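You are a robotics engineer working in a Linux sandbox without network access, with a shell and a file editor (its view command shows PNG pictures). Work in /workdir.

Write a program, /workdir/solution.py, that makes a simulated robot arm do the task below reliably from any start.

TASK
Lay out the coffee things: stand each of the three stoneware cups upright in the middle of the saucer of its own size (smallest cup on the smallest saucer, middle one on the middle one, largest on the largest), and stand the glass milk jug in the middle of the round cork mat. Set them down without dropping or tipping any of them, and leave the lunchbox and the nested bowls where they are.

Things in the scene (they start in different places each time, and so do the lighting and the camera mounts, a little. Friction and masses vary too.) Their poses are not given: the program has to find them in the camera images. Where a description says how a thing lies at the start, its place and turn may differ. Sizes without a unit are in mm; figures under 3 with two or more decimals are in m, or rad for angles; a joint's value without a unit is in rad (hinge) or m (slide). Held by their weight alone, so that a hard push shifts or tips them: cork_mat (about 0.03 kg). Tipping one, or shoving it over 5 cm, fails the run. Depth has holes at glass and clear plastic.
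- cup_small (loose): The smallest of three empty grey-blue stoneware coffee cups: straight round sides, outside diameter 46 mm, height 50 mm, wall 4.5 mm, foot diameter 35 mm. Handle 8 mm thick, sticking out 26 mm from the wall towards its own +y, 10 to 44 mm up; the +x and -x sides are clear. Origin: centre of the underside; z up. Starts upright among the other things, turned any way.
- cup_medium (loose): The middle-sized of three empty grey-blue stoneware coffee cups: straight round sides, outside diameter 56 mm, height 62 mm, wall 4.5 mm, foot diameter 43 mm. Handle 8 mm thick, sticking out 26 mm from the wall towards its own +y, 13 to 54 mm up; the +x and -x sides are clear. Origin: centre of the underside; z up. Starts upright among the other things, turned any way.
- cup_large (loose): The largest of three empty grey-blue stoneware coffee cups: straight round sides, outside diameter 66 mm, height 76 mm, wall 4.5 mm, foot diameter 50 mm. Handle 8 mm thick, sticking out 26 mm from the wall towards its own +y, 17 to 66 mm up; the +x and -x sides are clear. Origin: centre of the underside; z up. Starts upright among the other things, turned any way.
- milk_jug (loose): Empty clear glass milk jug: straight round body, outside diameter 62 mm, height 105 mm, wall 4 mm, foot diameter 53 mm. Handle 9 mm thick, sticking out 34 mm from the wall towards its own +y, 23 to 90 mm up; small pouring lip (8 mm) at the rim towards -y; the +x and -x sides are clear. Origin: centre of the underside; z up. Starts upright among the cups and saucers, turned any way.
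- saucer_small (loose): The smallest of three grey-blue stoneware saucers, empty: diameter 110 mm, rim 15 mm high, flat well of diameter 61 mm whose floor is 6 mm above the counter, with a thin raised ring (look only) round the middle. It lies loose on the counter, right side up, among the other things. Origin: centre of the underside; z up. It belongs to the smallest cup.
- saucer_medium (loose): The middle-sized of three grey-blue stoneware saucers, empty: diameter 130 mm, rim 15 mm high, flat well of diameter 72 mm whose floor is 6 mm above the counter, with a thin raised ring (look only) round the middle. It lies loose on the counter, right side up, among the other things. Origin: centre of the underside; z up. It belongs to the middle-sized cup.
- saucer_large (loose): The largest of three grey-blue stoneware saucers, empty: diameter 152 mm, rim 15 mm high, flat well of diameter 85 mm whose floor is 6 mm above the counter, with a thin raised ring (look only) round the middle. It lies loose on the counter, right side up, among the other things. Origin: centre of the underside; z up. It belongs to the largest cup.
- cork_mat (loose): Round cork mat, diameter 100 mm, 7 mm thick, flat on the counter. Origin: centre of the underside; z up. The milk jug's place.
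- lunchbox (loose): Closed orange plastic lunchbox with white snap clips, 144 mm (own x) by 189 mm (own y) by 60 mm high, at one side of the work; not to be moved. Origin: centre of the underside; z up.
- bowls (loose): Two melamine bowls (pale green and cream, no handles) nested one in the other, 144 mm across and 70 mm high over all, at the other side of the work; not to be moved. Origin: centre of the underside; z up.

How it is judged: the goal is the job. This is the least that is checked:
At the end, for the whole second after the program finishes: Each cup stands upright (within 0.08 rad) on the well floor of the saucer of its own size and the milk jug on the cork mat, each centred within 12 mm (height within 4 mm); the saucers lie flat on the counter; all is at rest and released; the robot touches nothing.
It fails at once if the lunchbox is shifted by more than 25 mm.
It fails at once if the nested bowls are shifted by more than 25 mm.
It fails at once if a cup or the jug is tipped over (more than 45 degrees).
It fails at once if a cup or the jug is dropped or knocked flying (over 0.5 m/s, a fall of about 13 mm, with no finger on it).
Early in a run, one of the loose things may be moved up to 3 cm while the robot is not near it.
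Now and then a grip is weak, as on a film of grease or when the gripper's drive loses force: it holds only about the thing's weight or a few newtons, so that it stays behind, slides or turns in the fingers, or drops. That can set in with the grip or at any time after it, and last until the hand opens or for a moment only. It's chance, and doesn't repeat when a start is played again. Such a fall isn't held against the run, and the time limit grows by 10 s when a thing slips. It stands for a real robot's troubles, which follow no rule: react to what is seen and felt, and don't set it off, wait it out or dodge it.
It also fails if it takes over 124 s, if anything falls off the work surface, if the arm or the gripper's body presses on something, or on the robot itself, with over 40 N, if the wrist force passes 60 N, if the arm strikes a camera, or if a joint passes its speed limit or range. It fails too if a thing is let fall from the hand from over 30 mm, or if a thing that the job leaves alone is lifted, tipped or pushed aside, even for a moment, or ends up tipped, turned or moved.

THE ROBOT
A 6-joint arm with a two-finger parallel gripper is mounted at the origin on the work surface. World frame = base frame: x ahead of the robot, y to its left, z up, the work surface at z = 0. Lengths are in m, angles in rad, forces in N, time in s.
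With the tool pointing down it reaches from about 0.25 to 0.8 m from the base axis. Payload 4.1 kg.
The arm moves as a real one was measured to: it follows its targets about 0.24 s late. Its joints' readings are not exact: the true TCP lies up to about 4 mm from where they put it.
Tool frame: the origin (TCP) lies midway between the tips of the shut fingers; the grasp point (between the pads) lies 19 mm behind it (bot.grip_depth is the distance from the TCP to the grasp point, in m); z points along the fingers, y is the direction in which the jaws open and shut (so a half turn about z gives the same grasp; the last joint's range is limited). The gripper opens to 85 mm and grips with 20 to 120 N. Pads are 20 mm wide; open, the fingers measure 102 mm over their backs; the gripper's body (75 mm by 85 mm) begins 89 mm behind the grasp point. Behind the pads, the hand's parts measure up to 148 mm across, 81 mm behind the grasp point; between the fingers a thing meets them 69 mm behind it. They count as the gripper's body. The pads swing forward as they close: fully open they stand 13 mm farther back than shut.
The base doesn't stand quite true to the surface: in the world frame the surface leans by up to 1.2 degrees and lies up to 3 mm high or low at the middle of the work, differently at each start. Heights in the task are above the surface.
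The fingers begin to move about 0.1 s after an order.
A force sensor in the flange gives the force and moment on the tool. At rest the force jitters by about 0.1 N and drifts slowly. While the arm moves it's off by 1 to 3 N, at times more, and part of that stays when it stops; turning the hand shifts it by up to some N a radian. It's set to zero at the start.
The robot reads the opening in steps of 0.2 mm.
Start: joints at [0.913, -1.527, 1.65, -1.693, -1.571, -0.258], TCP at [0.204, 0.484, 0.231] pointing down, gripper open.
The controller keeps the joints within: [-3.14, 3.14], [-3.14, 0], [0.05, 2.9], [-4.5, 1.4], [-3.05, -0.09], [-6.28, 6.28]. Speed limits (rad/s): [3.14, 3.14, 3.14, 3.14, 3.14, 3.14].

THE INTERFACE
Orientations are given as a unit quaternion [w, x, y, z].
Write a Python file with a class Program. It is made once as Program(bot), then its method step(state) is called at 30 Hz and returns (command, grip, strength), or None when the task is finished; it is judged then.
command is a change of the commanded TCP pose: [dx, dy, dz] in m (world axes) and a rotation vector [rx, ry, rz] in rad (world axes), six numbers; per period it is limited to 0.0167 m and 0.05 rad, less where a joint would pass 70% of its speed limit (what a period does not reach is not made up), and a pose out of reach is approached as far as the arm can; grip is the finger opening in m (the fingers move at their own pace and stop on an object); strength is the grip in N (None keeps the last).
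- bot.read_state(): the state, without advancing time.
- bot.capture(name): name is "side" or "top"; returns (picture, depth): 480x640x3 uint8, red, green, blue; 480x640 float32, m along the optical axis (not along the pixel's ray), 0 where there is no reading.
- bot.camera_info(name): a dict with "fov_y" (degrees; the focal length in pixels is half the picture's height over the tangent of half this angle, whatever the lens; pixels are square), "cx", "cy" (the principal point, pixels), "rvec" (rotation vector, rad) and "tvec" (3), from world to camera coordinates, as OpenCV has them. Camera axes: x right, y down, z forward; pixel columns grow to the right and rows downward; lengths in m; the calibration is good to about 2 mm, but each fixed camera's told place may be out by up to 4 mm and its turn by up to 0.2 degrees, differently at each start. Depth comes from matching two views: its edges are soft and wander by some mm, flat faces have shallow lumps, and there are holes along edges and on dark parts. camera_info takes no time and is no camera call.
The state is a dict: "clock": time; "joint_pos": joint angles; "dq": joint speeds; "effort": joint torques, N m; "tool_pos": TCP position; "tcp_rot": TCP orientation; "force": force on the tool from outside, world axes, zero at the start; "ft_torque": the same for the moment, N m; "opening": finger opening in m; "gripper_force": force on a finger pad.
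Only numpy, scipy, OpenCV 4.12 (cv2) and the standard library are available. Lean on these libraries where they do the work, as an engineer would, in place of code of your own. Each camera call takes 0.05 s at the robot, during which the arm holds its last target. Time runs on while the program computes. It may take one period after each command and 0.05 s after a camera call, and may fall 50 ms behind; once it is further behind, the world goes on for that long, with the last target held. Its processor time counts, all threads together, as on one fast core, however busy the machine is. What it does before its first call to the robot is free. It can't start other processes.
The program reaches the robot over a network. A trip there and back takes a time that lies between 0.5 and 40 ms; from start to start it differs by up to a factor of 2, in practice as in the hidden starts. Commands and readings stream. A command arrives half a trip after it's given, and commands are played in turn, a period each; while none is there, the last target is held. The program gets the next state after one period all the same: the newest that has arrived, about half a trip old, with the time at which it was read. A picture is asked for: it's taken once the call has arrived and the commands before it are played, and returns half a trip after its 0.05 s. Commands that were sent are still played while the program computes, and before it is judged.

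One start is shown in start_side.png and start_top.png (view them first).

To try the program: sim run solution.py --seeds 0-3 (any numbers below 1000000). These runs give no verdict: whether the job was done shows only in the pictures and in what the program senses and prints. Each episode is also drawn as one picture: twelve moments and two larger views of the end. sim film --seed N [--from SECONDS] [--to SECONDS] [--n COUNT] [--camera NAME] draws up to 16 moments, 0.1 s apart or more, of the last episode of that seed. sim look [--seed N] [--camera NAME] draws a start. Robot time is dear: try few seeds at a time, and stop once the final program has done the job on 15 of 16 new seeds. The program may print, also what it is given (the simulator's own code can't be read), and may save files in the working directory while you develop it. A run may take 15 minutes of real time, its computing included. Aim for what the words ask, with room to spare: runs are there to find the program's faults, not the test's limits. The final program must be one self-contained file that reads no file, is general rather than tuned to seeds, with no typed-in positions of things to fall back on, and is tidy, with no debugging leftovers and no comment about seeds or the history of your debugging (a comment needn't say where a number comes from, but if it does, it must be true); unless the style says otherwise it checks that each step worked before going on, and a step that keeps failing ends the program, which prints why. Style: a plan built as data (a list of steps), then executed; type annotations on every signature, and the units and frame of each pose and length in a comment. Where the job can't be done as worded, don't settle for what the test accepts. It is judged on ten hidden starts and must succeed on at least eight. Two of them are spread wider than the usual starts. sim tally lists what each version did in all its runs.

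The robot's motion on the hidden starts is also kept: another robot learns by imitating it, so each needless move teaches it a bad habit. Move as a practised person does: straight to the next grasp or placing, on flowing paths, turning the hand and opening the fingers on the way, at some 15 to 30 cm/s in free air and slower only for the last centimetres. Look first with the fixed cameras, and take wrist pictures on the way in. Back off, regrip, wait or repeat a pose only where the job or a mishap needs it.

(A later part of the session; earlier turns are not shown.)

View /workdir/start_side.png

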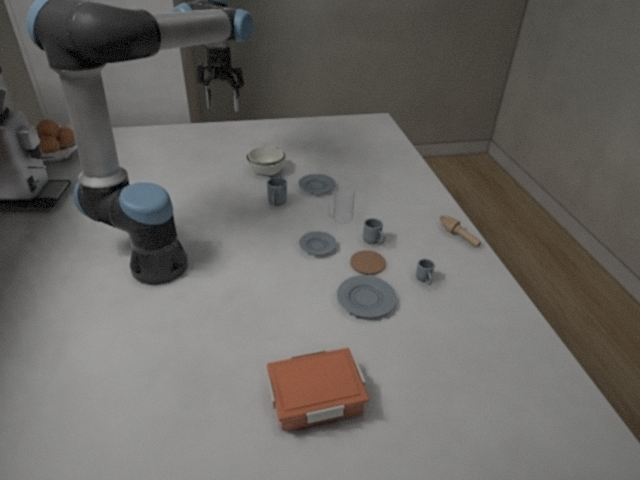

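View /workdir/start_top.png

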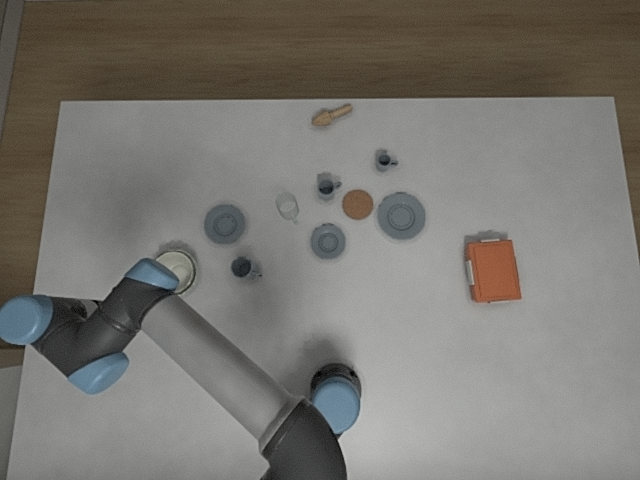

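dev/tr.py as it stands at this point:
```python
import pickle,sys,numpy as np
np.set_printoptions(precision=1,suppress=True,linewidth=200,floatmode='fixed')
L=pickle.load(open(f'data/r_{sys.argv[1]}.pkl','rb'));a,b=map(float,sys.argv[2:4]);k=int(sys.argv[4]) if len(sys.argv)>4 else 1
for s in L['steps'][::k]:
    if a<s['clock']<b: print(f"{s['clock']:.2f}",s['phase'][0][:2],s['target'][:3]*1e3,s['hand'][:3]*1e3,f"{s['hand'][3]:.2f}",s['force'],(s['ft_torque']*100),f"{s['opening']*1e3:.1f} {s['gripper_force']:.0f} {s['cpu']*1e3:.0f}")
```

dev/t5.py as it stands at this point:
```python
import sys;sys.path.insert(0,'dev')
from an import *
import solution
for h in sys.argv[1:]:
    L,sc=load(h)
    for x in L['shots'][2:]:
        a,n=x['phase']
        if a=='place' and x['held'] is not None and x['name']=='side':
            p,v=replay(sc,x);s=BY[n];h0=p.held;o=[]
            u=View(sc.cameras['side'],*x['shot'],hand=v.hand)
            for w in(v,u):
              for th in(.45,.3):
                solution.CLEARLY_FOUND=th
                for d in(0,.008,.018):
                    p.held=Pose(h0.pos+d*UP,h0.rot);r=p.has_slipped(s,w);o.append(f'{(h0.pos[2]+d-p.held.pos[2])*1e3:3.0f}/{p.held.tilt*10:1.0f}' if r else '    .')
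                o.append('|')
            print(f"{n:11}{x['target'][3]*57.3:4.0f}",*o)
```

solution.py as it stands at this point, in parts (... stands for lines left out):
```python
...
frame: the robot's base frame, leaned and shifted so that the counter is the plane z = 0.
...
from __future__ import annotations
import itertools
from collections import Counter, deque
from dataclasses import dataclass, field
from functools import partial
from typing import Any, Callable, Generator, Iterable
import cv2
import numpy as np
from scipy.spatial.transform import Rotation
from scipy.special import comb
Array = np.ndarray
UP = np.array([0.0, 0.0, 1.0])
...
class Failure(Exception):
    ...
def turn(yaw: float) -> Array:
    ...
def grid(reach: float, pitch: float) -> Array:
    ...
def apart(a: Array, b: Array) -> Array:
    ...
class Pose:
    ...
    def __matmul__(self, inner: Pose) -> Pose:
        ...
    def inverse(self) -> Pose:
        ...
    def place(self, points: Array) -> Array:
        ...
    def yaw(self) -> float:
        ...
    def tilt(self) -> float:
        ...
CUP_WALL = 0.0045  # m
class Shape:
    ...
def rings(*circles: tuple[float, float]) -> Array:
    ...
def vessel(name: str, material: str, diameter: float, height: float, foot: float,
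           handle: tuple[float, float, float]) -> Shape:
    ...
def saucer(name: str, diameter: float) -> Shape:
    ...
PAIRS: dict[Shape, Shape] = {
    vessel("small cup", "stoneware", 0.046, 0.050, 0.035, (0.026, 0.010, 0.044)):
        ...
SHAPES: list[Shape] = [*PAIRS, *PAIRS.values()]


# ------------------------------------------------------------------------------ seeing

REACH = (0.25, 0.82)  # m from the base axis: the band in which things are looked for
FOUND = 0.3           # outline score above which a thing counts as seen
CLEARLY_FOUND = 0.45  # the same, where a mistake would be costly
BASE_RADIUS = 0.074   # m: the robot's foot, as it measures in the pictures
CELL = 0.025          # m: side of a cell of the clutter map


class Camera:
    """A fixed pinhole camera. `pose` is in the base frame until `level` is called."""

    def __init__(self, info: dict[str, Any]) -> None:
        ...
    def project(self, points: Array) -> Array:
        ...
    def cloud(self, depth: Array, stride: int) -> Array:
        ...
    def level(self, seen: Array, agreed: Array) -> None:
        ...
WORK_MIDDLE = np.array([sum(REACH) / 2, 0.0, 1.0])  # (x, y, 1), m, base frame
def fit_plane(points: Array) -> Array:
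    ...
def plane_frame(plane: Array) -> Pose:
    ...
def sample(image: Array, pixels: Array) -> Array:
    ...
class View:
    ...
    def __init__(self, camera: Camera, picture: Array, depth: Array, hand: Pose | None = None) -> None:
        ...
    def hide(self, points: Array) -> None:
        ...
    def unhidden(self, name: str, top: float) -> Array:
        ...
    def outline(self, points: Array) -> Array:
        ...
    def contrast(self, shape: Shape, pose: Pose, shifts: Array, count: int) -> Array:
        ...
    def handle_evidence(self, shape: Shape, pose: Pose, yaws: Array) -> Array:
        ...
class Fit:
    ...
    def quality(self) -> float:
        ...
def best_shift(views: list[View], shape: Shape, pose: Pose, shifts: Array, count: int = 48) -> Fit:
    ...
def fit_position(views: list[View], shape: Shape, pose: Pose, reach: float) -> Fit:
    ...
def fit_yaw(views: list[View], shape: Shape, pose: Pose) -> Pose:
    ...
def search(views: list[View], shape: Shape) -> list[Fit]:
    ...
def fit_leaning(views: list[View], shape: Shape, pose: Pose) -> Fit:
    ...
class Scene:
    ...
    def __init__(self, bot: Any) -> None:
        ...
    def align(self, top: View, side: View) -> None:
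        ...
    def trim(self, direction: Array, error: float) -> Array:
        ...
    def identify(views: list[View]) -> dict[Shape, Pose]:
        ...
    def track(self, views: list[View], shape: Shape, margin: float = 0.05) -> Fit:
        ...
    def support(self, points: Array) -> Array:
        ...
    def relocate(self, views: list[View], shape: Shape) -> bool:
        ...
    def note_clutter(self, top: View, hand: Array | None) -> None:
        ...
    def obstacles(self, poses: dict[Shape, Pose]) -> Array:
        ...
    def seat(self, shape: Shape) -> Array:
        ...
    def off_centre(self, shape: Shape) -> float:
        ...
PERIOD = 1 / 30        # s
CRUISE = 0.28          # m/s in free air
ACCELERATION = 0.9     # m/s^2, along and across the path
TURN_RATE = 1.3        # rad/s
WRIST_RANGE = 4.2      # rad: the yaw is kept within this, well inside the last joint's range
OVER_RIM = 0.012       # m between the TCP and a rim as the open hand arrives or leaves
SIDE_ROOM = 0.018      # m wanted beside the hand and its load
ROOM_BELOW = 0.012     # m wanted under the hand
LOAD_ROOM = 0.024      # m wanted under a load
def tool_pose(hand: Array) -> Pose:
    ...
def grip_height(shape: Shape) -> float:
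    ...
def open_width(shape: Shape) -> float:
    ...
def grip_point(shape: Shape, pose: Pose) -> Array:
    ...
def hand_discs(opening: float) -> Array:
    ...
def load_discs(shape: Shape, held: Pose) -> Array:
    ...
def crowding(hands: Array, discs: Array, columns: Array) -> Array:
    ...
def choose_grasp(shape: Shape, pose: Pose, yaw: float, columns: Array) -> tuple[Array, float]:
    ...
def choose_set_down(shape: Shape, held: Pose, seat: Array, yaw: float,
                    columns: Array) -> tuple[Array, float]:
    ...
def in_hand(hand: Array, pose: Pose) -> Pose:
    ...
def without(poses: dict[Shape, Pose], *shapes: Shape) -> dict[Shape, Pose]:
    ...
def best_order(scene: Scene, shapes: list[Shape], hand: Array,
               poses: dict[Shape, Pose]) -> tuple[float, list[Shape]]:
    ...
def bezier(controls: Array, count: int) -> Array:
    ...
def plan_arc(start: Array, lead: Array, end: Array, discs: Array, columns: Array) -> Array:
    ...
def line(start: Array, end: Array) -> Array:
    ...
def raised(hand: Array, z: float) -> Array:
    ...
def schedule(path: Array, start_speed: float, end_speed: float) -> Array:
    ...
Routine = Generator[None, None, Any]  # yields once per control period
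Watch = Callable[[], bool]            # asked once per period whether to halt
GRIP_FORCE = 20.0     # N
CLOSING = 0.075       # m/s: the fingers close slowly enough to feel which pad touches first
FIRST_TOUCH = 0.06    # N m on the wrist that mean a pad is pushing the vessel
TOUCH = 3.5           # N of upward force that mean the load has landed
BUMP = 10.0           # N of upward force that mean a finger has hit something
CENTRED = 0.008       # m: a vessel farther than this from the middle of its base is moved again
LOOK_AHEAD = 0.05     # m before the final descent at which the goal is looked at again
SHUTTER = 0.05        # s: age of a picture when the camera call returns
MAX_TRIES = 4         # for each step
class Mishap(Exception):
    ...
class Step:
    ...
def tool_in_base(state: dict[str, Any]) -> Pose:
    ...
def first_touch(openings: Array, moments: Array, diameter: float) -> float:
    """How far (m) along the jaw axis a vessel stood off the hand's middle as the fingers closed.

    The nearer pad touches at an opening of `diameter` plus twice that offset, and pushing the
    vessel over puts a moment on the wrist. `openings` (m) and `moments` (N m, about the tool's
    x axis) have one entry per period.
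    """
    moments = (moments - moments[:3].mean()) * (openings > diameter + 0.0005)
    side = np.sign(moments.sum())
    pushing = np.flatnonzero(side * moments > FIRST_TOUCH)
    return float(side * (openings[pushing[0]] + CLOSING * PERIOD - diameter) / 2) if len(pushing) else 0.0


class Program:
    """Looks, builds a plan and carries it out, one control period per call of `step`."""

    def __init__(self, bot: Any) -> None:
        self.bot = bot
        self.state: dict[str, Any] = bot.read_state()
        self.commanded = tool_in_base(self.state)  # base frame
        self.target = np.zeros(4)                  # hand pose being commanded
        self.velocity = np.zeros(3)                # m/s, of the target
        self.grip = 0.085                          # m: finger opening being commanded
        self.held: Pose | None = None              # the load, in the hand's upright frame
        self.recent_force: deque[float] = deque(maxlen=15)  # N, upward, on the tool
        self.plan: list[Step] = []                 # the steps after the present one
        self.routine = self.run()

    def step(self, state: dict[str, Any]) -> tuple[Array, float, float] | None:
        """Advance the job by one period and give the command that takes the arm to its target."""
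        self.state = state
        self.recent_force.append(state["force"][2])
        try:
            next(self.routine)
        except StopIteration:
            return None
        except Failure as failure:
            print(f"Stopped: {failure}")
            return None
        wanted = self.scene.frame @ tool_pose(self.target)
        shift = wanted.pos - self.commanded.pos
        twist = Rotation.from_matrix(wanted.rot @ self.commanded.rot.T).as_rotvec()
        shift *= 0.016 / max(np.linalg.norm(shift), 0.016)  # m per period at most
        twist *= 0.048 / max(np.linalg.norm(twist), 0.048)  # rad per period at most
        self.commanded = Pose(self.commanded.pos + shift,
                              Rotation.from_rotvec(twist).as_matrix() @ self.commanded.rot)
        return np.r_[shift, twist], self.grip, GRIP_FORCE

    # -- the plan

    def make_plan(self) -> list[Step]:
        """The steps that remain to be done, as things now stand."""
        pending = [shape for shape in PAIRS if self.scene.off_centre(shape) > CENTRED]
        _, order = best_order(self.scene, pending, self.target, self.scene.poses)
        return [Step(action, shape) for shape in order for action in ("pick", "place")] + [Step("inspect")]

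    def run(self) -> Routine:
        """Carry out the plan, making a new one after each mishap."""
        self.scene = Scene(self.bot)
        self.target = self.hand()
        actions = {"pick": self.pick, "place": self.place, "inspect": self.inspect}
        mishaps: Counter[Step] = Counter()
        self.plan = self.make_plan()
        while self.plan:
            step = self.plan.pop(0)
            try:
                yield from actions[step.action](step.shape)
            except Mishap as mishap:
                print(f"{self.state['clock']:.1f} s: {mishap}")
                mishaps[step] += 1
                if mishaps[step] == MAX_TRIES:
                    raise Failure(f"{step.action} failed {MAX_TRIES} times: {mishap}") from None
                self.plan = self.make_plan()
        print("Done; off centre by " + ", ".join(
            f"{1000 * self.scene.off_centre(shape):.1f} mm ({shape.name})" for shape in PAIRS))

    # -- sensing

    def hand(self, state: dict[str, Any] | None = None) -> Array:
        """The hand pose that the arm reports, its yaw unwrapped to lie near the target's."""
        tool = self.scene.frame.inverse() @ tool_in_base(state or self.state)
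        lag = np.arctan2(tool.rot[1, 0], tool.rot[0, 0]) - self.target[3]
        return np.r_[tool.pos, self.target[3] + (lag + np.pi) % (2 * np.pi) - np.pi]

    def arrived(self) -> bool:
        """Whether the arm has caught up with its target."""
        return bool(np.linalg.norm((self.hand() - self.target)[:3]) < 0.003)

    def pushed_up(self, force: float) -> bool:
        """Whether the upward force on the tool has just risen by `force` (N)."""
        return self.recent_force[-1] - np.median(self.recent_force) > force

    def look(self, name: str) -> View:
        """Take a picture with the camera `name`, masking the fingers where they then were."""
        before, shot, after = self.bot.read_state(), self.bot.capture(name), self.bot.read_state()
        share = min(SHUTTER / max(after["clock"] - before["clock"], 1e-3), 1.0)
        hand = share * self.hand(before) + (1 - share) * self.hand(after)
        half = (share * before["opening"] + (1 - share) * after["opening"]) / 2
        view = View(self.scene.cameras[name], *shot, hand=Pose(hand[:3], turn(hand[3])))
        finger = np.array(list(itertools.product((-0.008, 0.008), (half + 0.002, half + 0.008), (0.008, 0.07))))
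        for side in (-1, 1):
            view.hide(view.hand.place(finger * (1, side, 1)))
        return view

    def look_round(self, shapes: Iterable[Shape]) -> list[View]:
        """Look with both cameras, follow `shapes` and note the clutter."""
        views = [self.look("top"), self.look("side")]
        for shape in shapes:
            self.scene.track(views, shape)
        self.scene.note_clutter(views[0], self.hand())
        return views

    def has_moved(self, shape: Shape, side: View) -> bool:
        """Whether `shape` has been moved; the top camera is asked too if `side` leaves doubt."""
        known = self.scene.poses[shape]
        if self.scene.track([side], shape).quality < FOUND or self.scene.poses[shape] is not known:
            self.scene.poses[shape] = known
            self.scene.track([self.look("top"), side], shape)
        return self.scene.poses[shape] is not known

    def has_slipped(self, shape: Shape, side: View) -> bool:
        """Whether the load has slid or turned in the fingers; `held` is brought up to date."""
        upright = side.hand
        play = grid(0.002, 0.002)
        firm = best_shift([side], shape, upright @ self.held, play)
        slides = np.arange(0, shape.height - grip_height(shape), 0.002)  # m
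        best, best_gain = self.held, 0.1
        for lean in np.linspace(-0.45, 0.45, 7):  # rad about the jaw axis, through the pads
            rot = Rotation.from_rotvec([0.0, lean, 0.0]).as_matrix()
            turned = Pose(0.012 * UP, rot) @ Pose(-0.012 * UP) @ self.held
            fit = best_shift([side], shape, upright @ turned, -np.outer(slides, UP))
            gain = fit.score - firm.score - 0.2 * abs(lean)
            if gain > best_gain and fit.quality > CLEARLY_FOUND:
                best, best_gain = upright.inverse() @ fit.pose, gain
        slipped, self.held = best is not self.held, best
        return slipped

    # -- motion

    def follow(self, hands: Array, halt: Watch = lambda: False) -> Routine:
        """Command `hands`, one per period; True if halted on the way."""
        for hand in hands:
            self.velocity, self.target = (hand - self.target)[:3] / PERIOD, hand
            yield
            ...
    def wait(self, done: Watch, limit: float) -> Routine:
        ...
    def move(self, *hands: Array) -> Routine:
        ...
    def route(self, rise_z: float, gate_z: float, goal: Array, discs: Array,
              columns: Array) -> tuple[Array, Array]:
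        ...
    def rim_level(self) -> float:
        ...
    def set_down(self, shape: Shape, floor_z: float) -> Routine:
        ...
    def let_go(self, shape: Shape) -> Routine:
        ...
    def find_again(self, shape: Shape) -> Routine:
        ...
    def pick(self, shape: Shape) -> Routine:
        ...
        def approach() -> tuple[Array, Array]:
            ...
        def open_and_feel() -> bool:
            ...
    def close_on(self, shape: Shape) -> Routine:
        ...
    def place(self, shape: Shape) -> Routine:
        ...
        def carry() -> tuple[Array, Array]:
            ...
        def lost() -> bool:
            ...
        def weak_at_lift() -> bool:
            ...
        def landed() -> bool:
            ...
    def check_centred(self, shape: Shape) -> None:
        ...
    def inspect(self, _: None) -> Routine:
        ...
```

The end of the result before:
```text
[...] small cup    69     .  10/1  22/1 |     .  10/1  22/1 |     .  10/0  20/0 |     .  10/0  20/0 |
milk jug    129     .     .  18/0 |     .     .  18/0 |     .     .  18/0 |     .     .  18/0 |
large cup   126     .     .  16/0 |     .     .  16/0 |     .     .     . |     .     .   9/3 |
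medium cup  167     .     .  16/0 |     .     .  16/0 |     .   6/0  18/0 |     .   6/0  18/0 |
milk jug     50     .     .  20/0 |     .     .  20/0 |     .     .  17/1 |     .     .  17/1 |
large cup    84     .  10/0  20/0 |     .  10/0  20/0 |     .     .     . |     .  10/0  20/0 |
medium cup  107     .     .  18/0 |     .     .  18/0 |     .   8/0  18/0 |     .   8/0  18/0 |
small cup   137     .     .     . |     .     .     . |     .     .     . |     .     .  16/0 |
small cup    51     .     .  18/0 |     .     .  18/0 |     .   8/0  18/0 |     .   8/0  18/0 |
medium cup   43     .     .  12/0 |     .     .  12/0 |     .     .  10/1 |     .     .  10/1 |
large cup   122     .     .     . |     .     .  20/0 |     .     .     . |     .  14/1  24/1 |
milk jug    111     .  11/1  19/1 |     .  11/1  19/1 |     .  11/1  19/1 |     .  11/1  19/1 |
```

```bash
cd /workdir; cat dev/ed.py - <<'E' | python3
between("    def has_slipped","    # -- motion",'''    def has_slipped(self, shape: Shape, side: View) -> bool:
        """Whether the load has slid or turned in the fingers; `held` is brought up to date."""
        slides = np.arange(0, shape.height - grip_height(shape), 0.002)  # m
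        play = np.linspace(-0.004, 0.004, 5)  # m across the picture, for the calibration's error
        shifts = np.array([(x, 0.0, -slide) for slide in slides for x in play])
        firm = best_shift([side], shape, side.hand @ self.held, shifts[:2 * len(play)])
        best, best_gain = self.held, 0.1
        for lean in np.linspace(-0.45, 0.45, 7):  # rad about the jaw axis, through the pads
            rot = Rotation.from_rotvec([0.0, lean, 0.0]).as_matrix()
            turned = Pose(0.012 * UP, rot) @ Pose(-0.012 * UP) @ self.held
            fit = best_shift([side], shape, side.hand @ turned, shifts)
            gain = fit.score - firm.score - 0.3 * abs(lean)
            if gain > best_gain and fit.quality > FOUND:
                best = Pose(np.r_[turned.pos[:2], fit.pose.pos[2] - side.hand.pos[2]], turned.rot)
                best_gain = gain
        slipped, self.held = best is not self.held, best
        return slipped

''')
rep('''masking the fingers where they then were."""''','''masking the fingers if they are empty."""''')
between("        finger = np.array(list(","        return view\n",'''        if self.held is None:
            for side in (-1, 1):
                corners = itertools.product((-0.008, 0.008), side * (half + np.array([0.002, 0.008])), (0.008, 0.07))
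                view.hide(view.hand.place(np.array(list(corners))))
''')
rep("CLEARLY_FOUND = 0.45  # the same, where a mistake would be costly\n","")
save()
E
sed -i 's/for w in(v,u)/for w in(u,)/; s/for th in(.45,.3)/for th in(.3,)/' dev/t5.py; python3 dev/t5.py 6d0133 e0fee9 dc2cca e8663e ae68b5 f67e58 | paste - -
cat > dev/inject.py <<'E'
_L = Program
class Program(_L):
    """Opens the fingers briefly during carries, at varying distances from the goal."""
    done = None
    def step(s, st):
        r = super().step(st)
        if s.done is None: s.done, s.until, s.rng = set(), 0, np.random.default_rng(int(s.log['info']['top']['tvec'][2] * 1e6)); s.d = s.rng.choice([.03, .06, .1], 4)
        ph = s.log.get('phase')
        if r and ph and ph[0] == 'place' and s.held is not None:
            sh = next(x for x in PAIRS if x.name == ph[1]); k = list(PAIRS).index(sh)
            if sh not in s.done and len(s.done) < 3 and apart(s.hand(), s.scene.seat(sh)) < s.d[k] + .02:
                s.done.add(sh); s.until = st['clock'] + .16; print(f'  INJECT {st["clock"]:.1f}', sh.name, s.d[k])
            if st['clock'] < s.until: r = (r[0], 2 * sh.radius + .004, r[2])
        return r
E
cat solution.py dev/tail.py dev/inject.py > dev/injected.py; sim run dev/injected.py --seeds 8-10
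```

```text
large cup    13     .   8/0  18/0 |	medium cup   47     .     .  16/0 |
small cup    13     .  10/0  18/0 |	milk jug    -32     .     .  18/0 |
small cup    99     .   8/0  18/0 |	large cup    96     .   8/0  18/0 |
medium cup  129     .     .  16/0 |	milk jug     77     .     .  18/0 |
large cup    28     .   8/0  18/0 |	large cup    28     .  14/1  26/1 |
small cup    73     .   8/0  18/0 |	milk jug     99     .  16/1  24/1 |
medium cup   88     .   8/0  18/0 |	large cup    21     .  12/0  22/0 |
small cup    69     .   8/0  20/0 |	milk jug    129     .     .  18/0 |
large cup   126     .     .  12/1 |	medium cup  167     .   6/0  18/0 |
milk jug     50     .   8/0  18/0 |	large cup    84     .  10/0  20/0 |
medium cup  107     .   8/0  18/0 |	small cup   137     .     .  18/0 |
small cup    51     .   8/0  18/0 |	medium cup   43     .     .  12/0 |
large cup   122     .   8/0  18/0 |	milk jug    111     .  10/0  19/1 |
seed 8: ran (27.24 s, 1.06 s of it while the program computed)
  peaks (forces smoothed over 0.04 s; joint_speed as a share of its limit): {'wrist_N': 8.26, 'joint_speed': 0.41}
  printed:
      [3.0] moved small saucer 2v [16.5  4.5  0. ]
      felt -1.9 16:-0 14:-0 11:-1 9:0 6:-0 4:4 1:-47 -1:25
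      INJECT 5.2 milk jug 0.06
    9.1 s: the milk jug slipped out of the fingers
      felt -3.1 16:1 14:-1 11:1 9:0 6:11 4:-18 1:-15 -1:60
      felt 0.0 12:-0 10:-2 7:-1 5:0 2:-0 -0:22 -1:-1
      INJECT 19.4 large cup 0.06
    Stopped: the large cup is not to be seen standing anywhere near
    log 366efc
seed 9: ran (13.32 s, 1.05 s of it while the program computed)
  peaks (forces smoothed over 0.04 s; joint_speed as a share of its limit): {'wrist_N': 8.61, 'joint_speed': 0.29}
  printed:
      [3.2] moved medium cup 2v [-13.5  19.5   0. ]
      felt -3.5 12:0 10:-1 7:-0 5:-44 2:-0 -0:35
      INJECT 6.2 large cup 0.06
    Stopped: the large cup is not to be seen standing anywhere near
    log d537fe
seed 10: stopped at 12.92 s: the force at the wrist passed 60 N (12.92 s, 0.93 s of it while the program computed)
  peaks (forces smoothed over 0.04 s; joint_speed as a share of its limit): {'wrist_N': 62.6, 'joint_speed': 0.32}
  printed:
      felt -4.6 19:3 17:0 14:0 12:-0 9:0 7:-36 4:-4 2:-19 -1:114
      INJECT 5.0 medium cup 0.06
      [8.8] moved cork mat 2v [-14.   10.5   0. ]
    8.8 s: the medium cup slipped out of the fingers
      felt 0.0 16:-2 14:-1 11:-2 9:-2 6:-2 4:-3 1:-2 -1:26
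      INJECT 12.5 milk jug 0.06
seed 8 drawn, picture: /workdir/pics/film_32_8.png
seed 9 drawn, picture: /workdir/pics/film_32_9.png
seed 10 drawn, picture: /workdir/pics/film_32_10.png
3 run
```

View /workdir/pics/film_32_8.png

View /workdir/pics/film_32_9.png

View /workdir/pics/film_32_10.png

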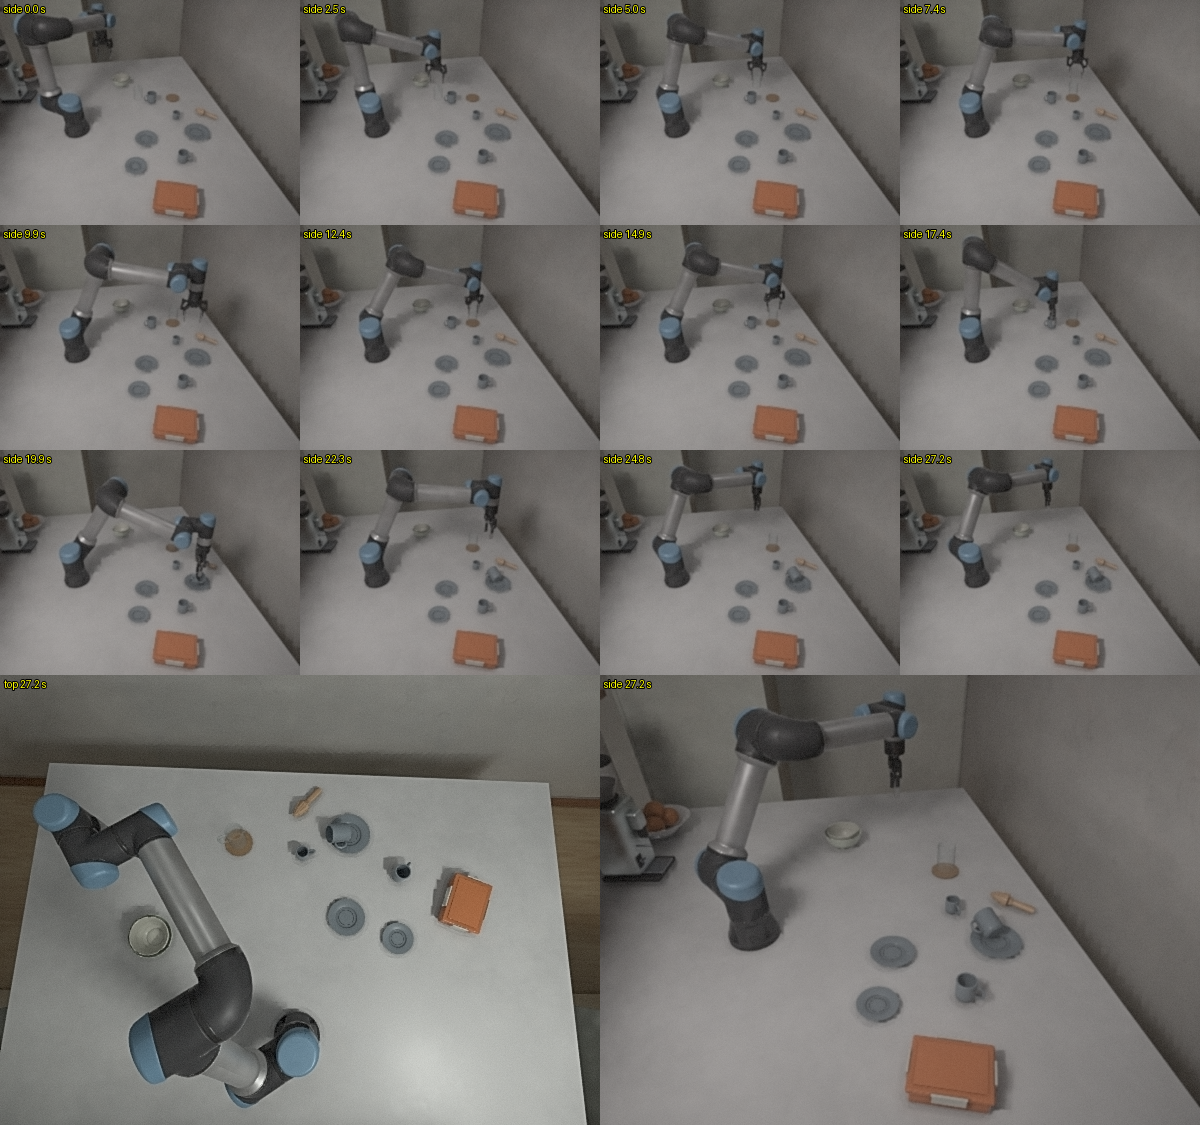

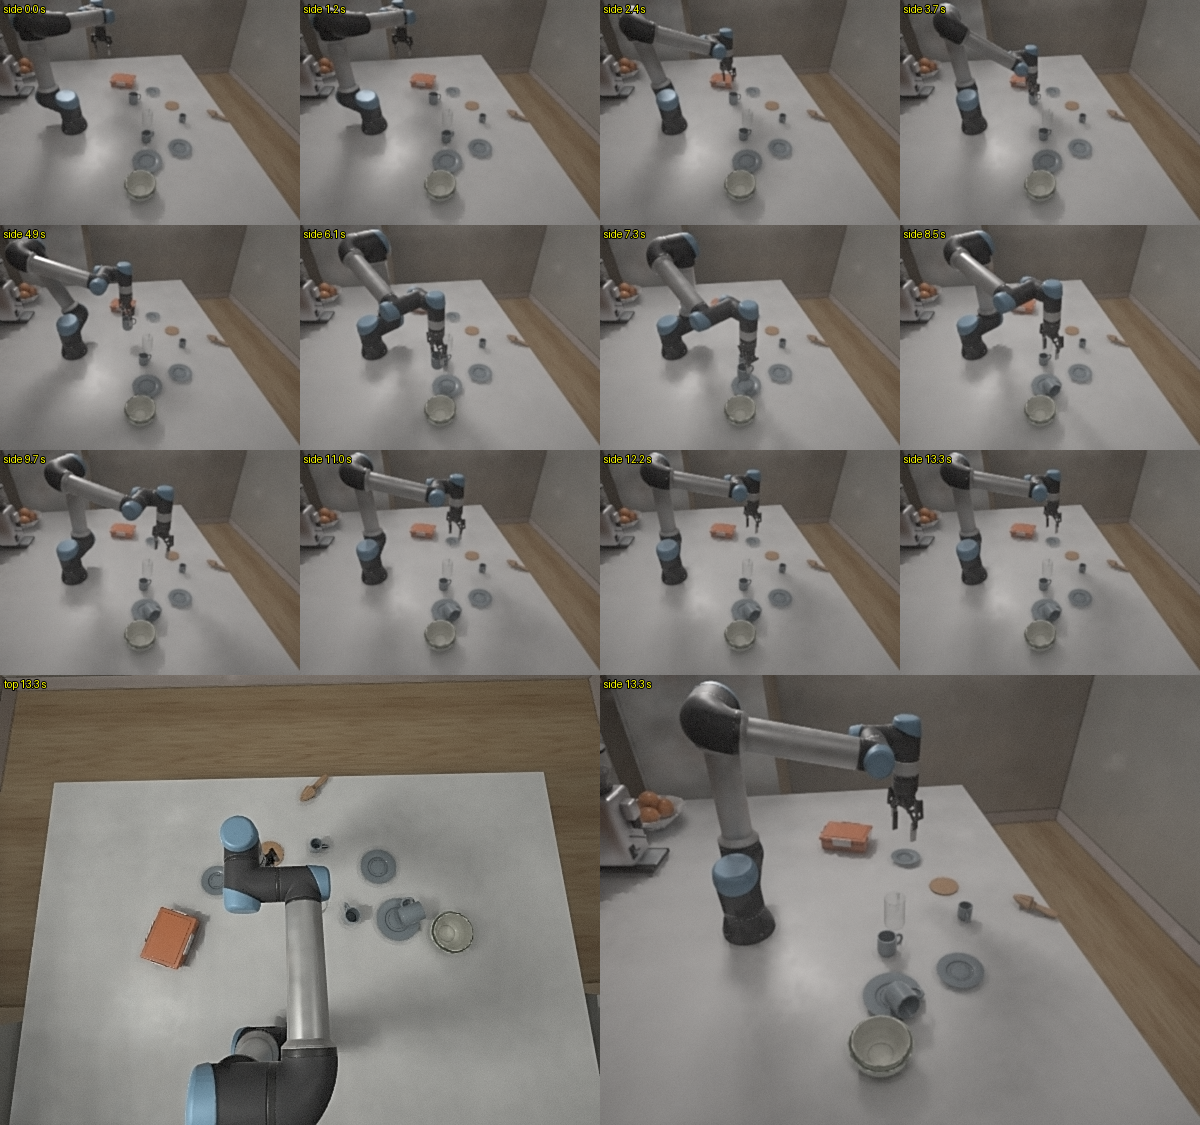

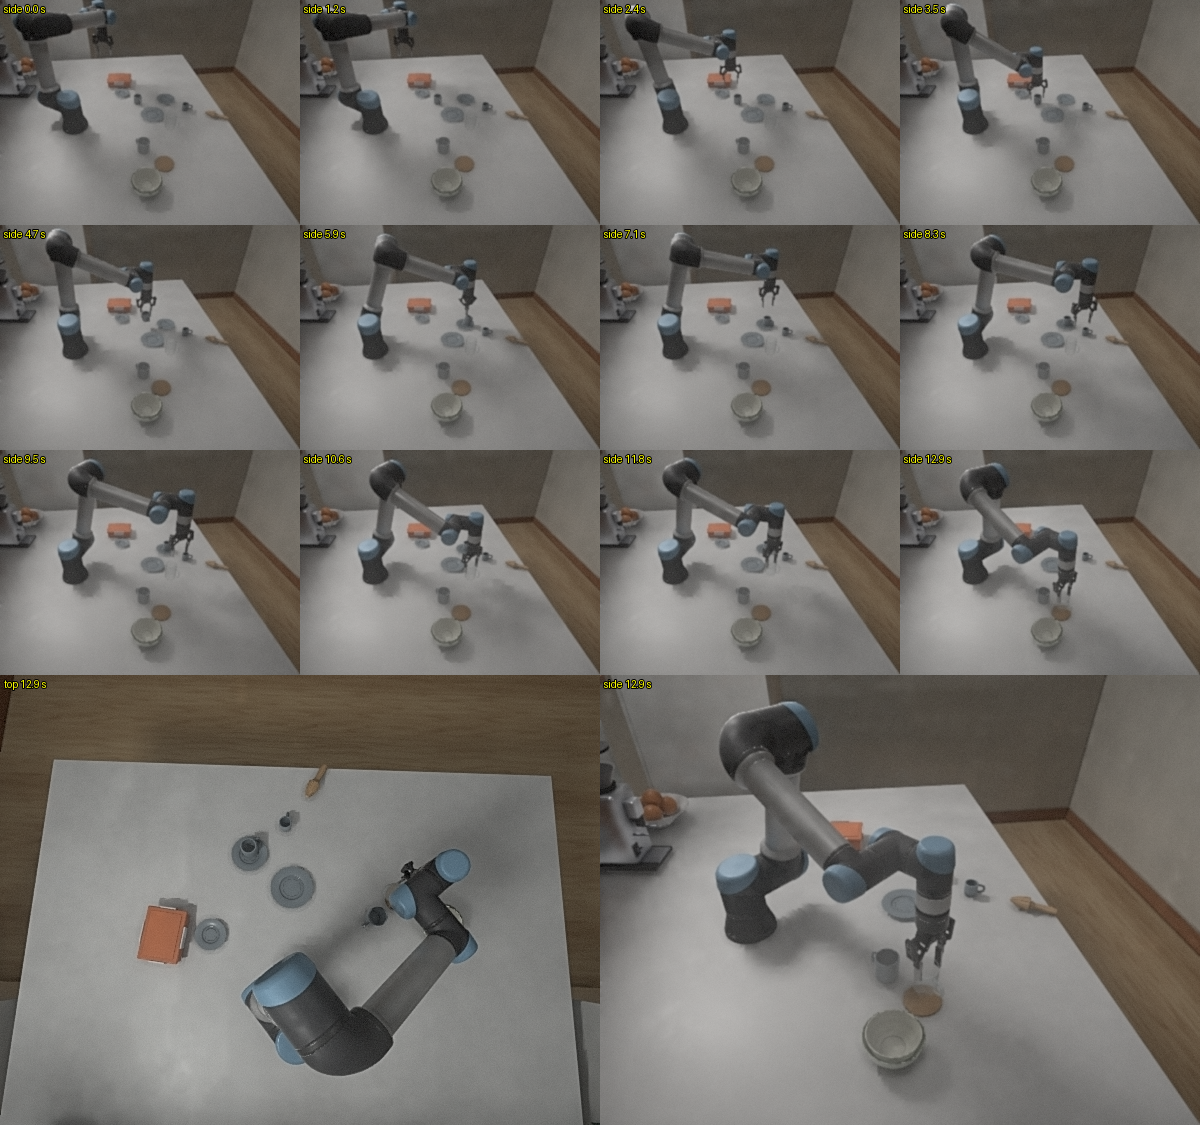

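```bash
cd /workdir; python3 dev/tr.py d537fe 5.9 7.7; python3 dev/tr.py 366efc 19.3 21 2; python3 dev/tr.py 366efc 5.1 6.3 2; sim film --seed 9 --from 6.1 --to 7.6 --n 12
```

```text
5.93 pl [ 347.1 -294.3  118.9] [ 326.2 -223.2  131.0] 0.49 [-1.9 -1.5 -1.2] [-1.7  1.2  2.7] 65.5 23 0
5.97 pl [ 351.1 -302.3  116.4] [ 328.3 -232.1  130.0] 0.49 [-1.7 -0.8 -1.9] [-2.6  1.2  2.6] 65.5 23 0
6.00 pl [ 355.4 -309.9  113.5] [ 330.7 -241.0  129.0] 0.49 [-1.3 -1.7 -1.4] [-2.4  2.6  4.7] 65.5 23 0
6.03 pl [ 359.8 -316.9  110.1] [ 333.3 -249.8  127.8] 0.49 [-0.9 -1.4 -1.7] [-2.6  2.8  2.9] 65.5 23 0
6.07 pl [ 364.0 -322.8  106.5] [ 336.0 -258.4  126.4] 0.49 [-0.8 -2.3 -2.1] [-1.5  0.3  3.4] 65.5 23 20
6.16 pl [ 367.9 -327.7  102.5] [ 344.7 -281.3  121.5] 0.49 [-0.3 -3.1 -2.6] [-20.1 -10.2   3.6] 65.5 23 0
6.19 pl [ 371.4 -331.5   98.3] [ 347.6 -288.4  119.5] 0.49 [-0.9 -1.9 -2.3] [-19.4  -6.7   3.5] 65.5 23 0
6.22 pl [ 374.4 -334.4   93.7] [ 350.3 -294.7  117.6] 0.49 [-1.2 -1.8 -1.4] [-10.1  -1.6   3.7] 65.5 23 0
6.26 pl [ 376.8 -336.4   89.1] [ 353.1 -300.5  115.5] 0.49 [-1.3 -1.5 -1.6] [-6.8 -2.3  3.7] 65.5 23 0
6.29 pl [ 378.5 -337.6   84.4] [ 356.0 -306.0  113.2] 0.49 [-1.8 -1.6  0.1] [-3.4 -3.2  2.8] 67.9 0 0
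6.33 pl [ 379.5 -338.2   79.9] [ 359.0 -311.2  110.6] 0.49 [-1.6 -1.7  0.3] [-7.1 -5.1  3.8] 69.7 0 0
6.36 pl [ 379.9 -338.5   75.7] [ 362.0 -316.0  107.6] 0.49 [-1.4 -1.4 -0.0] [-8.2 -6.1  2.9] 69.9 0 0
6.39 pl [ 380.0 -338.5   71.9] [ 364.9 -320.2  104.3] 0.49 [-1.7 -2.0 -0.5] [-7.8 -7.4  4.0] 69.9 0 1
6.42 pl [ 380.0 -338.5   68.3] [ 367.6 -323.9  100.6] 0.49 [-1.0 -1.9  0.2] [-7.6 -7.5  3.4] 69.9 0 0
6.46 pl [ 380.0 -338.5   65.1] [ 370.0 -327.0   96.8] 0.49 [-0.5 -2.5 -0.2] [-8.9 -8.5  4.1] 67.5 0 0
6.49 pl [ 380.0 -338.5   62.2] [ 372.1 -329.5   92.8] 0.49 [ 0.2 -1.4 -0.0] [-9.5 -9.0  4.3] 62.8 0 0
6.53 pl [ 380.0 -338.5   62.8] [ 373.8 -331.6   88.8] 0.49 [-0.4 -2.1 -0.6] [-6.5 -9.8  3.7] 57.9 0 0
6.56 pl [ 380.0 -338.5   64.1] [ 375.2 -333.2   84.8] 0.49 [-0.5 -1.2 -0.9] [-6.9 -9.8  3.4] 52.8 0 0
6.59 pl [ 380.0 -338.5   66.5] [ 376.3 -334.5   80.9] 0.49 [-1.3 -1.3 -0.4] [-5.8 -8.1  5.6] 48.0 0 0
6.62 pl [ 380.0 -338.5   69.9] [ 377.2 -335.5   77.4] 0.49 [-0.4 -3.4  0.7] [-50.7 -34.1   3.9] 42.8 1 0
6.66 pl [ 380.0 -338.5   74.2] [ 377.8 -336.1   74.4] 0.49 [-1.3 -1.4 -0.9] [-4.5 -3.5  4.7] 38.0 0 0
6.69 pl [ 380.0 -338.5   79.5] [ 378.3 -336.6   72.1] 0.49 [-1.1 -2.2 -1.2] [-7.5 -6.5  3.6] 32.9 0 0
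6.72 pl [ 380.0 -338.5   85.0] [ 378.6 -337.0   70.7] 0.49 [-1.3 -2.4 -1.0] [-10.4 -10.6   3.4] 27.8 0 0
6.76 pl [ 380.0 -338.5   89.9] [ 379.0 -337.4   70.3] 0.49 [-0.2 -2.9 -0.2] [-31.5 -30.1   5.4] 22.9 1 0
6.79 pl [ 380.0 -338.5   94.4] [ 379.2 -337.6   70.6] 0.49 [-1.2 -1.9 -1.6] [ -8.4 -12.7   4.1] 17.8 0 0
6.83 pl [ 380.0 -338.5   98.6] [ 379.3 -337.7   71.9] 0.49 [-0.8 -1.9 -1.2] [ -8.6 -13.3   4.0] 12.9 0 0
6.86 pl [ 380.0 -338.5  102.4] [ 379.5 -337.9   73.9] 0.49 [-1.0 -1.7 -1.9] [21.3  6.3  5.1] 7.8 2 0
6.89 pl [ 380.0 -338.5  105.8] [ 379.5 -338.1   76.6] 0.49 [-1.5 -2.1 -3.0] [-11.1 -11.8 -10.9] 4.7 19 0
6.92 pl [ 380.0 -338.5  108.9] [ 379.7 -338.1   79.7] 0.49 [-1.3 -1.9 -1.9] [-2.2  3.3  5.3] 4.7 20 0
6.96 pl [ 380.0 -338.5  111.8] [ 379.8 -338.3   83.2] 0.49 [-1.1 -2.3 -2.2] [ -2.9 -11.7   3.7] 4.7 20 0
6.99 pl [ 380.0 -338.5  114.4] [ 379.9 -338.4   86.7] 0.49 [-2.1 -1.9 -2.0] [-7.1 -6.1  3.5] 4.7 20 0
7.03 pl [ 380.0 -338.5  116.8] [ 380.0 -338.5   90.4] 0.49 [-1.2 -2.0 -3.0] [-5.0 -8.4  4.5] 4.7 20 0
7.06 pl [ 380.0 -338.5  119.0] [ 380.0 -338.5   94.0] 0.49 [-1.0 -2.0 -1.9] [-5.5 -6.6  3.7] 4.7 20 0
7.09 pl [ 380.0 -338.5  121.0] [ 380.1 -338.6   97.4] 0.49 [-1.0 -1.8 -2.0] [-4.9 -4.7  3.3] 4.7 20 0
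7.12 pl [ 380.0 -338.5  122.8] [ 380.1 -338.6  100.8] 0.49 [-1.3 -2.2 -2.6] [-5.0 -7.1  4.1] 4.7 20 0
7.16 pl [ 380.0 -338.5  124.4] [ 380.1 -338.6  103.9] 0.49 [-0.8 -2.3 -2.2] [-3.8 -7.0  5.1] 4.7 20 0
7.19 pl [ 380.0 -338.5  126.0] [ 380.1 -338.6  106.9] 0.49 [-0.8 -2.3 -2.4] [-4.1 -7.3  3.7] 4.7 20 1
7.22 pl [ 380.0 -338.5  127.3] [ 380.1 -338.6  109.7] 0.49 [-0.9 -1.7 -2.4] [-4.9 -7.2  3.8] 4.7 20 0
7.26 pl [ 380.0 -338.5  128.6] [ 380.1 -338.6  112.4] 0.49 [-1.5 -1.8 -2.2] [-4.2 -6.8  3.4] 4.7 20 0
7.29 pl [ 380.0 -338.5  129.7] [ 380.1 -338.6  114.8] 0.49 [-1.0 -2.1 -2.0] [-4.6 -7.0  3.1] 4.7 20 0
7.33 pl [ 380.0 -338.5  130.5] [ 380.1 -338.6  117.0] 0.49 [-1.3 -2.1 -1.6] [-3.9 -6.6  4.4] 4.7 20 0
7.36 pl [ 380.0 -338.5  131.0] [ 380.1 -338.6  119.1] 0.49 [-1.4 -2.5 -1.9] [-4.6 -7.1  4.6] 4.7 20 0
7.39 pl [ 380.0 -338.5  131.0] [ 380.1 -338.6  121.0] 0.49 [-1.7 -1.8 -1.7] [-4.0 -6.2  3.4] 4.7 20 1
7.42 pl [ 380.0 -338.5  131.0] [ 380.1 -338.6  122.8] 0.49 [-1.6 -1.5 -2.0] [-5.2 -6.5  3.5] 4.7 20 0
7.46 pl [ 380.0 -338.5  131.0] [ 380.1 -338.5  124.3] 0.49 [-1.2 -1.4 -1.8] [-3.9 -6.6  3.9] 4.7 20 0
7.49 pl [ 380.0 -338.5  131.0] [ 380.0 -338.5  125.7] 0.49 [-1.6 -2.0 -2.0] [-3.4 -6.8  4.6] 4.7 20 1
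7.53 pl [ 380.0 -338.5  131.0] [ 380.0 -338.5  126.8] 0.49 [-1.2 -2.0 -2.1] [-3.5 -6.7  3.8] 4.7 20 0
7.56 pl [ 380.0 -338.5  131.0] [ 380.0 -338.5  127.7] 0.49 [-1.4 -1.8 -1.8] [-3.5 -7.2  4.2] 4.7 20 0
7.59 pl [ 380.0 -338.5  132.0] [ 380.0 -338.5  128.4] 0.49 [-1.6 -1.9 -1.9] [-4.0 -6.3  5.3] 4.7 20 117
19.35 pl [ 690.1 -149.7   99.1] [ 666.2 -103.2  109.0] 3.17 [ 9.9  2.4 -1.6] [-20.7 -15.3  13.4] 65.0 23 0
19.42 pl [ 695.3 -159.3   92.6] [ 672.8 -116.0  106.9] 3.17 [ 8.6  4.1 -1.5] [-8.1 -5.6 13.9] 65.0 23 0
19.48 pl [ 698.2 -164.6   84.1] [ 678.7 -127.2  104.6] 3.17 [8.7 4.7 0.6] [ 0.3 -3.0 16.1] 67.5 0 0
19.55 pl [ 699.0 -166.0   75.5] [ 684.5 -137.8  101.4] 3.17 [ 9.5  3.4 -0.4] [-4.2 -5.5 13.6] 69.9 0 0
19.62 pl [ 699.0 -166.0   68.2] [ 689.4 -147.1   96.4] 3.17 [7.8 4.8 0.6] [-10.0  -7.4  14.8] 69.9 0 0
19.68 pl [ 699.0 -166.0   62.1] [ 693.1 -154.2   90.0] 3.17 [8.8 4.2 0.9] [-10.0  -7.1  14.4] 62.8 0 0
19.75 pl [ 699.0 -166.0   64.0] [ 695.4 -158.9   83.0] 3.17 [8.8 2.3 1.1] [-85.2 -11.2  18.7] 52.8 1 0
19.82 pl [ 699.0 -166.0   69.8] [ 696.9 -161.9   76.2] 3.17 [ 8.7  3.5 -0.5] [-3.9 -3.9 13.7] 42.8 0 1
19.88 pl [ 699.0 -166.0   79.4] [ 697.6 -163.5   71.2] 3.17 [ 8.6  4.1 -0.4] [-4.2 -4.6 13.9] 32.9 0 0
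19.95 pl [ 699.0 -166.0   89.8] [ 698.4 -164.3   70.0] 3.17 [8.8 5.6 1.8] [39.6 -5.6 12.0] 23.1 2 0
20.02 pl [ 699.0 -166.0   98.5] [ 698.4 -165.0   71.5] 3.17 [ 8.6  5.1 -2.1] [20.6  5.7 14.2] 12.9 0 0
20.08 pl [ 699.0 -166.0  105.8] [ 698.4 -165.3   76.0] 3.17 [10.3  4.4 -3.8] [ 23.9 -53.6  30.5] 5.1 21 0
20.15 pl [ 699.0 -166.0  111.8] [ 698.8 -165.7   82.8] 3.17 [ 8.7  4.4 -2.9] [21.7 -9.7 13.9] 5.1 20 0
20.22 pl [ 699.0 -166.0  116.8] [ 698.9 -165.8   90.1] 3.17 [ 8.9  4.4 -2.7] [ 6.1 -3.0 13.6] 5.1 20 1
20.28 pl [ 699.0 -166.0  121.0] [ 699.0 -165.9   97.2] 3.17 [ 8.6  3.9 -1.7] [ 5.0 -3.2 14.3] 5.1 20 0
20.35 pl [ 699.0 -166.0  124.4] [ 699.1 -166.0  103.8] 3.17 [ 9.0  3.5 -2.3] [ 5.9 -2.7 12.8] 5.1 20 0
20.42 pl [ 699.0 -166.0  127.3] [ 699.1 -166.0  109.6] 3.17 [ 8.6  4.3 -2.2] [ 4.6 -2.7 13.8] 5.1 20 0
20.48 pl [ 699.0 -166.0  129.7] [ 699.1 -166.0  114.7] 3.17 [ 8.1  4.1 -2.0] [ 5.1 -2.6 13.5] 5.1 20 0
20.55 pl [ 699.0 -166.0  131.0] [ 699.0 -166.0  119.0] 3.17 [ 8.5  4.0 -2.1] [ 5.9 -2.3 15.4] 5.1 20 0
20.62 pl [ 699.0 -166.0  131.0] [ 699.0 -166.0  122.6] 3.17 [ 9.0  4.1 -2.2] [ 5.7 -3.0 14.6] 5.1 20 0
20.68 pl [ 699.0 -166.0  131.0] [ 699.0 -166.0  125.5] 3.17 [ 8.7  4.5 -2.0] [ 5.5 -1.1 14.6] 5.1 20 0
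20.75 pl [ 699.0 -166.0  131.0] [ 699.0 -166.0  127.6] 3.17 [ 8.8  4.0 -2.2] [ 5.9 -2.6 12.9] 5.1 20 1
20.99 pl [ 699.0 -166.0  133.1] [ 698.9 -165.9  130.3] 3.17 [ 8.5  3.9 -2.1] [ 5.3 -2.0 14.1] 5.1 20 0
5.22 pl [645.5 253.3  98.9] [607.0 286.8 105.4] 1.21 [ 2.0  0.2 -2.4] [ -5.6 -23.2   0.3] 61.0 22 0
5.29 pl [650.8 243.5  96.0] [618.7 278.6 103.7] 1.21 [ 0.8  1.0 -2.8] [ -0.4 -15.1  -0.2] 61.0 22 0
5.36 pl [654.0 235.2  92.5] [628.1 270.6 102.1] 1.21 [ 0.1 -0.1 -0.3] [ 2.7 -7.5 -0.5] 63.5 0 0
5.42 pl [655.6 229.0  87.8] [636.3 262.1 100.4] 1.21 [0.7 0.2 0.3] [ 0.4 -7.8 -0.4] 65.9 0 0
5.49 pl [656.0 226.5  81.8] [642.7 253.4  98.1] 1.21 [ 0.1  0.5 -0.2] [ 1.0 -1.8 -1.8] 65.9 0 0
5.56 pl [656.0 226.5  76.3] [647.5 245.2  94.9] 1.21 [-6.0  6.2  3.1] [109.7 158.1   4.5] 58.8 2 0
5.62 pl [656.0 226.5  78.2] [650.9 238.5  91.2] 1.21 [-0.3  0.1  1.8] [-9.1 23.2  0.8] 48.8 1 1
5.69 pl [656.0 226.5  83.8] [653.1 233.7  86.6] 1.21 [ 0.9 -0.4 -0.5] [-12.1 -13.6  -0.3] 38.9 0 0
5.76 pl [656.0 226.5  93.1] [654.3 230.7  83.3] 1.21 [ 0.1 -0.6  0.2] [-13.2   3.7  -0.3] 28.9 1 0
5.83 pl [656.0 226.5 105.4] [654.8 228.9  82.4] 1.21 [ 0.6  0.4 -0.4] [-0.6  2.0  1.0] 18.9 0 0
5.89 pl [656.0 226.5 116.1] [655.2 227.9  84.6] 1.21 [-0.1  0.1 -1.2] [-4.4  1.9 -0.0] 8.9 0 0
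5.96 pl [656.0 226.5 125.1] [655.5 227.3  90.2] 1.21 [ 0.6  0.0 -1.0] [-3.1 -2.6  0.5] 0.4 0 0
6.03 pl [656.0 226.5 132.7] [655.8 227.0  98.0] 1.21 [ 0.3 -1.0 -1.2] [-12.0   1.6   0.0] 0.0 0 0
6.09 pl [656.0 226.5 138.9] [656.1 226.8 106.6] 1.21 [-0.2 -0.6 -0.2] [-3.5 -0.2  0.3] 0.0 0 0
6.16 pl [656.0 226.5 144.2] [656.2 226.7 115.3] 1.21 [0.6 0.3 0.1] [-1.1 -1.7  1.0] 0.0 0 0
6.22 pl [656.0 226.5 148.6] [656.3 226.6 123.3] 1.21 [0.4 0.1 0.2] [-0.5 -1.9  0.3] 0.0 0 0
6.29 pl [656.0 226.5 152.2] [656.3 226.6 130.4] 1.21 [0.2 0.4 0.1] [-1.5 -1.5  0.1] 0.0 0 0
picture: /workdir/pics/part_2_9.png
```

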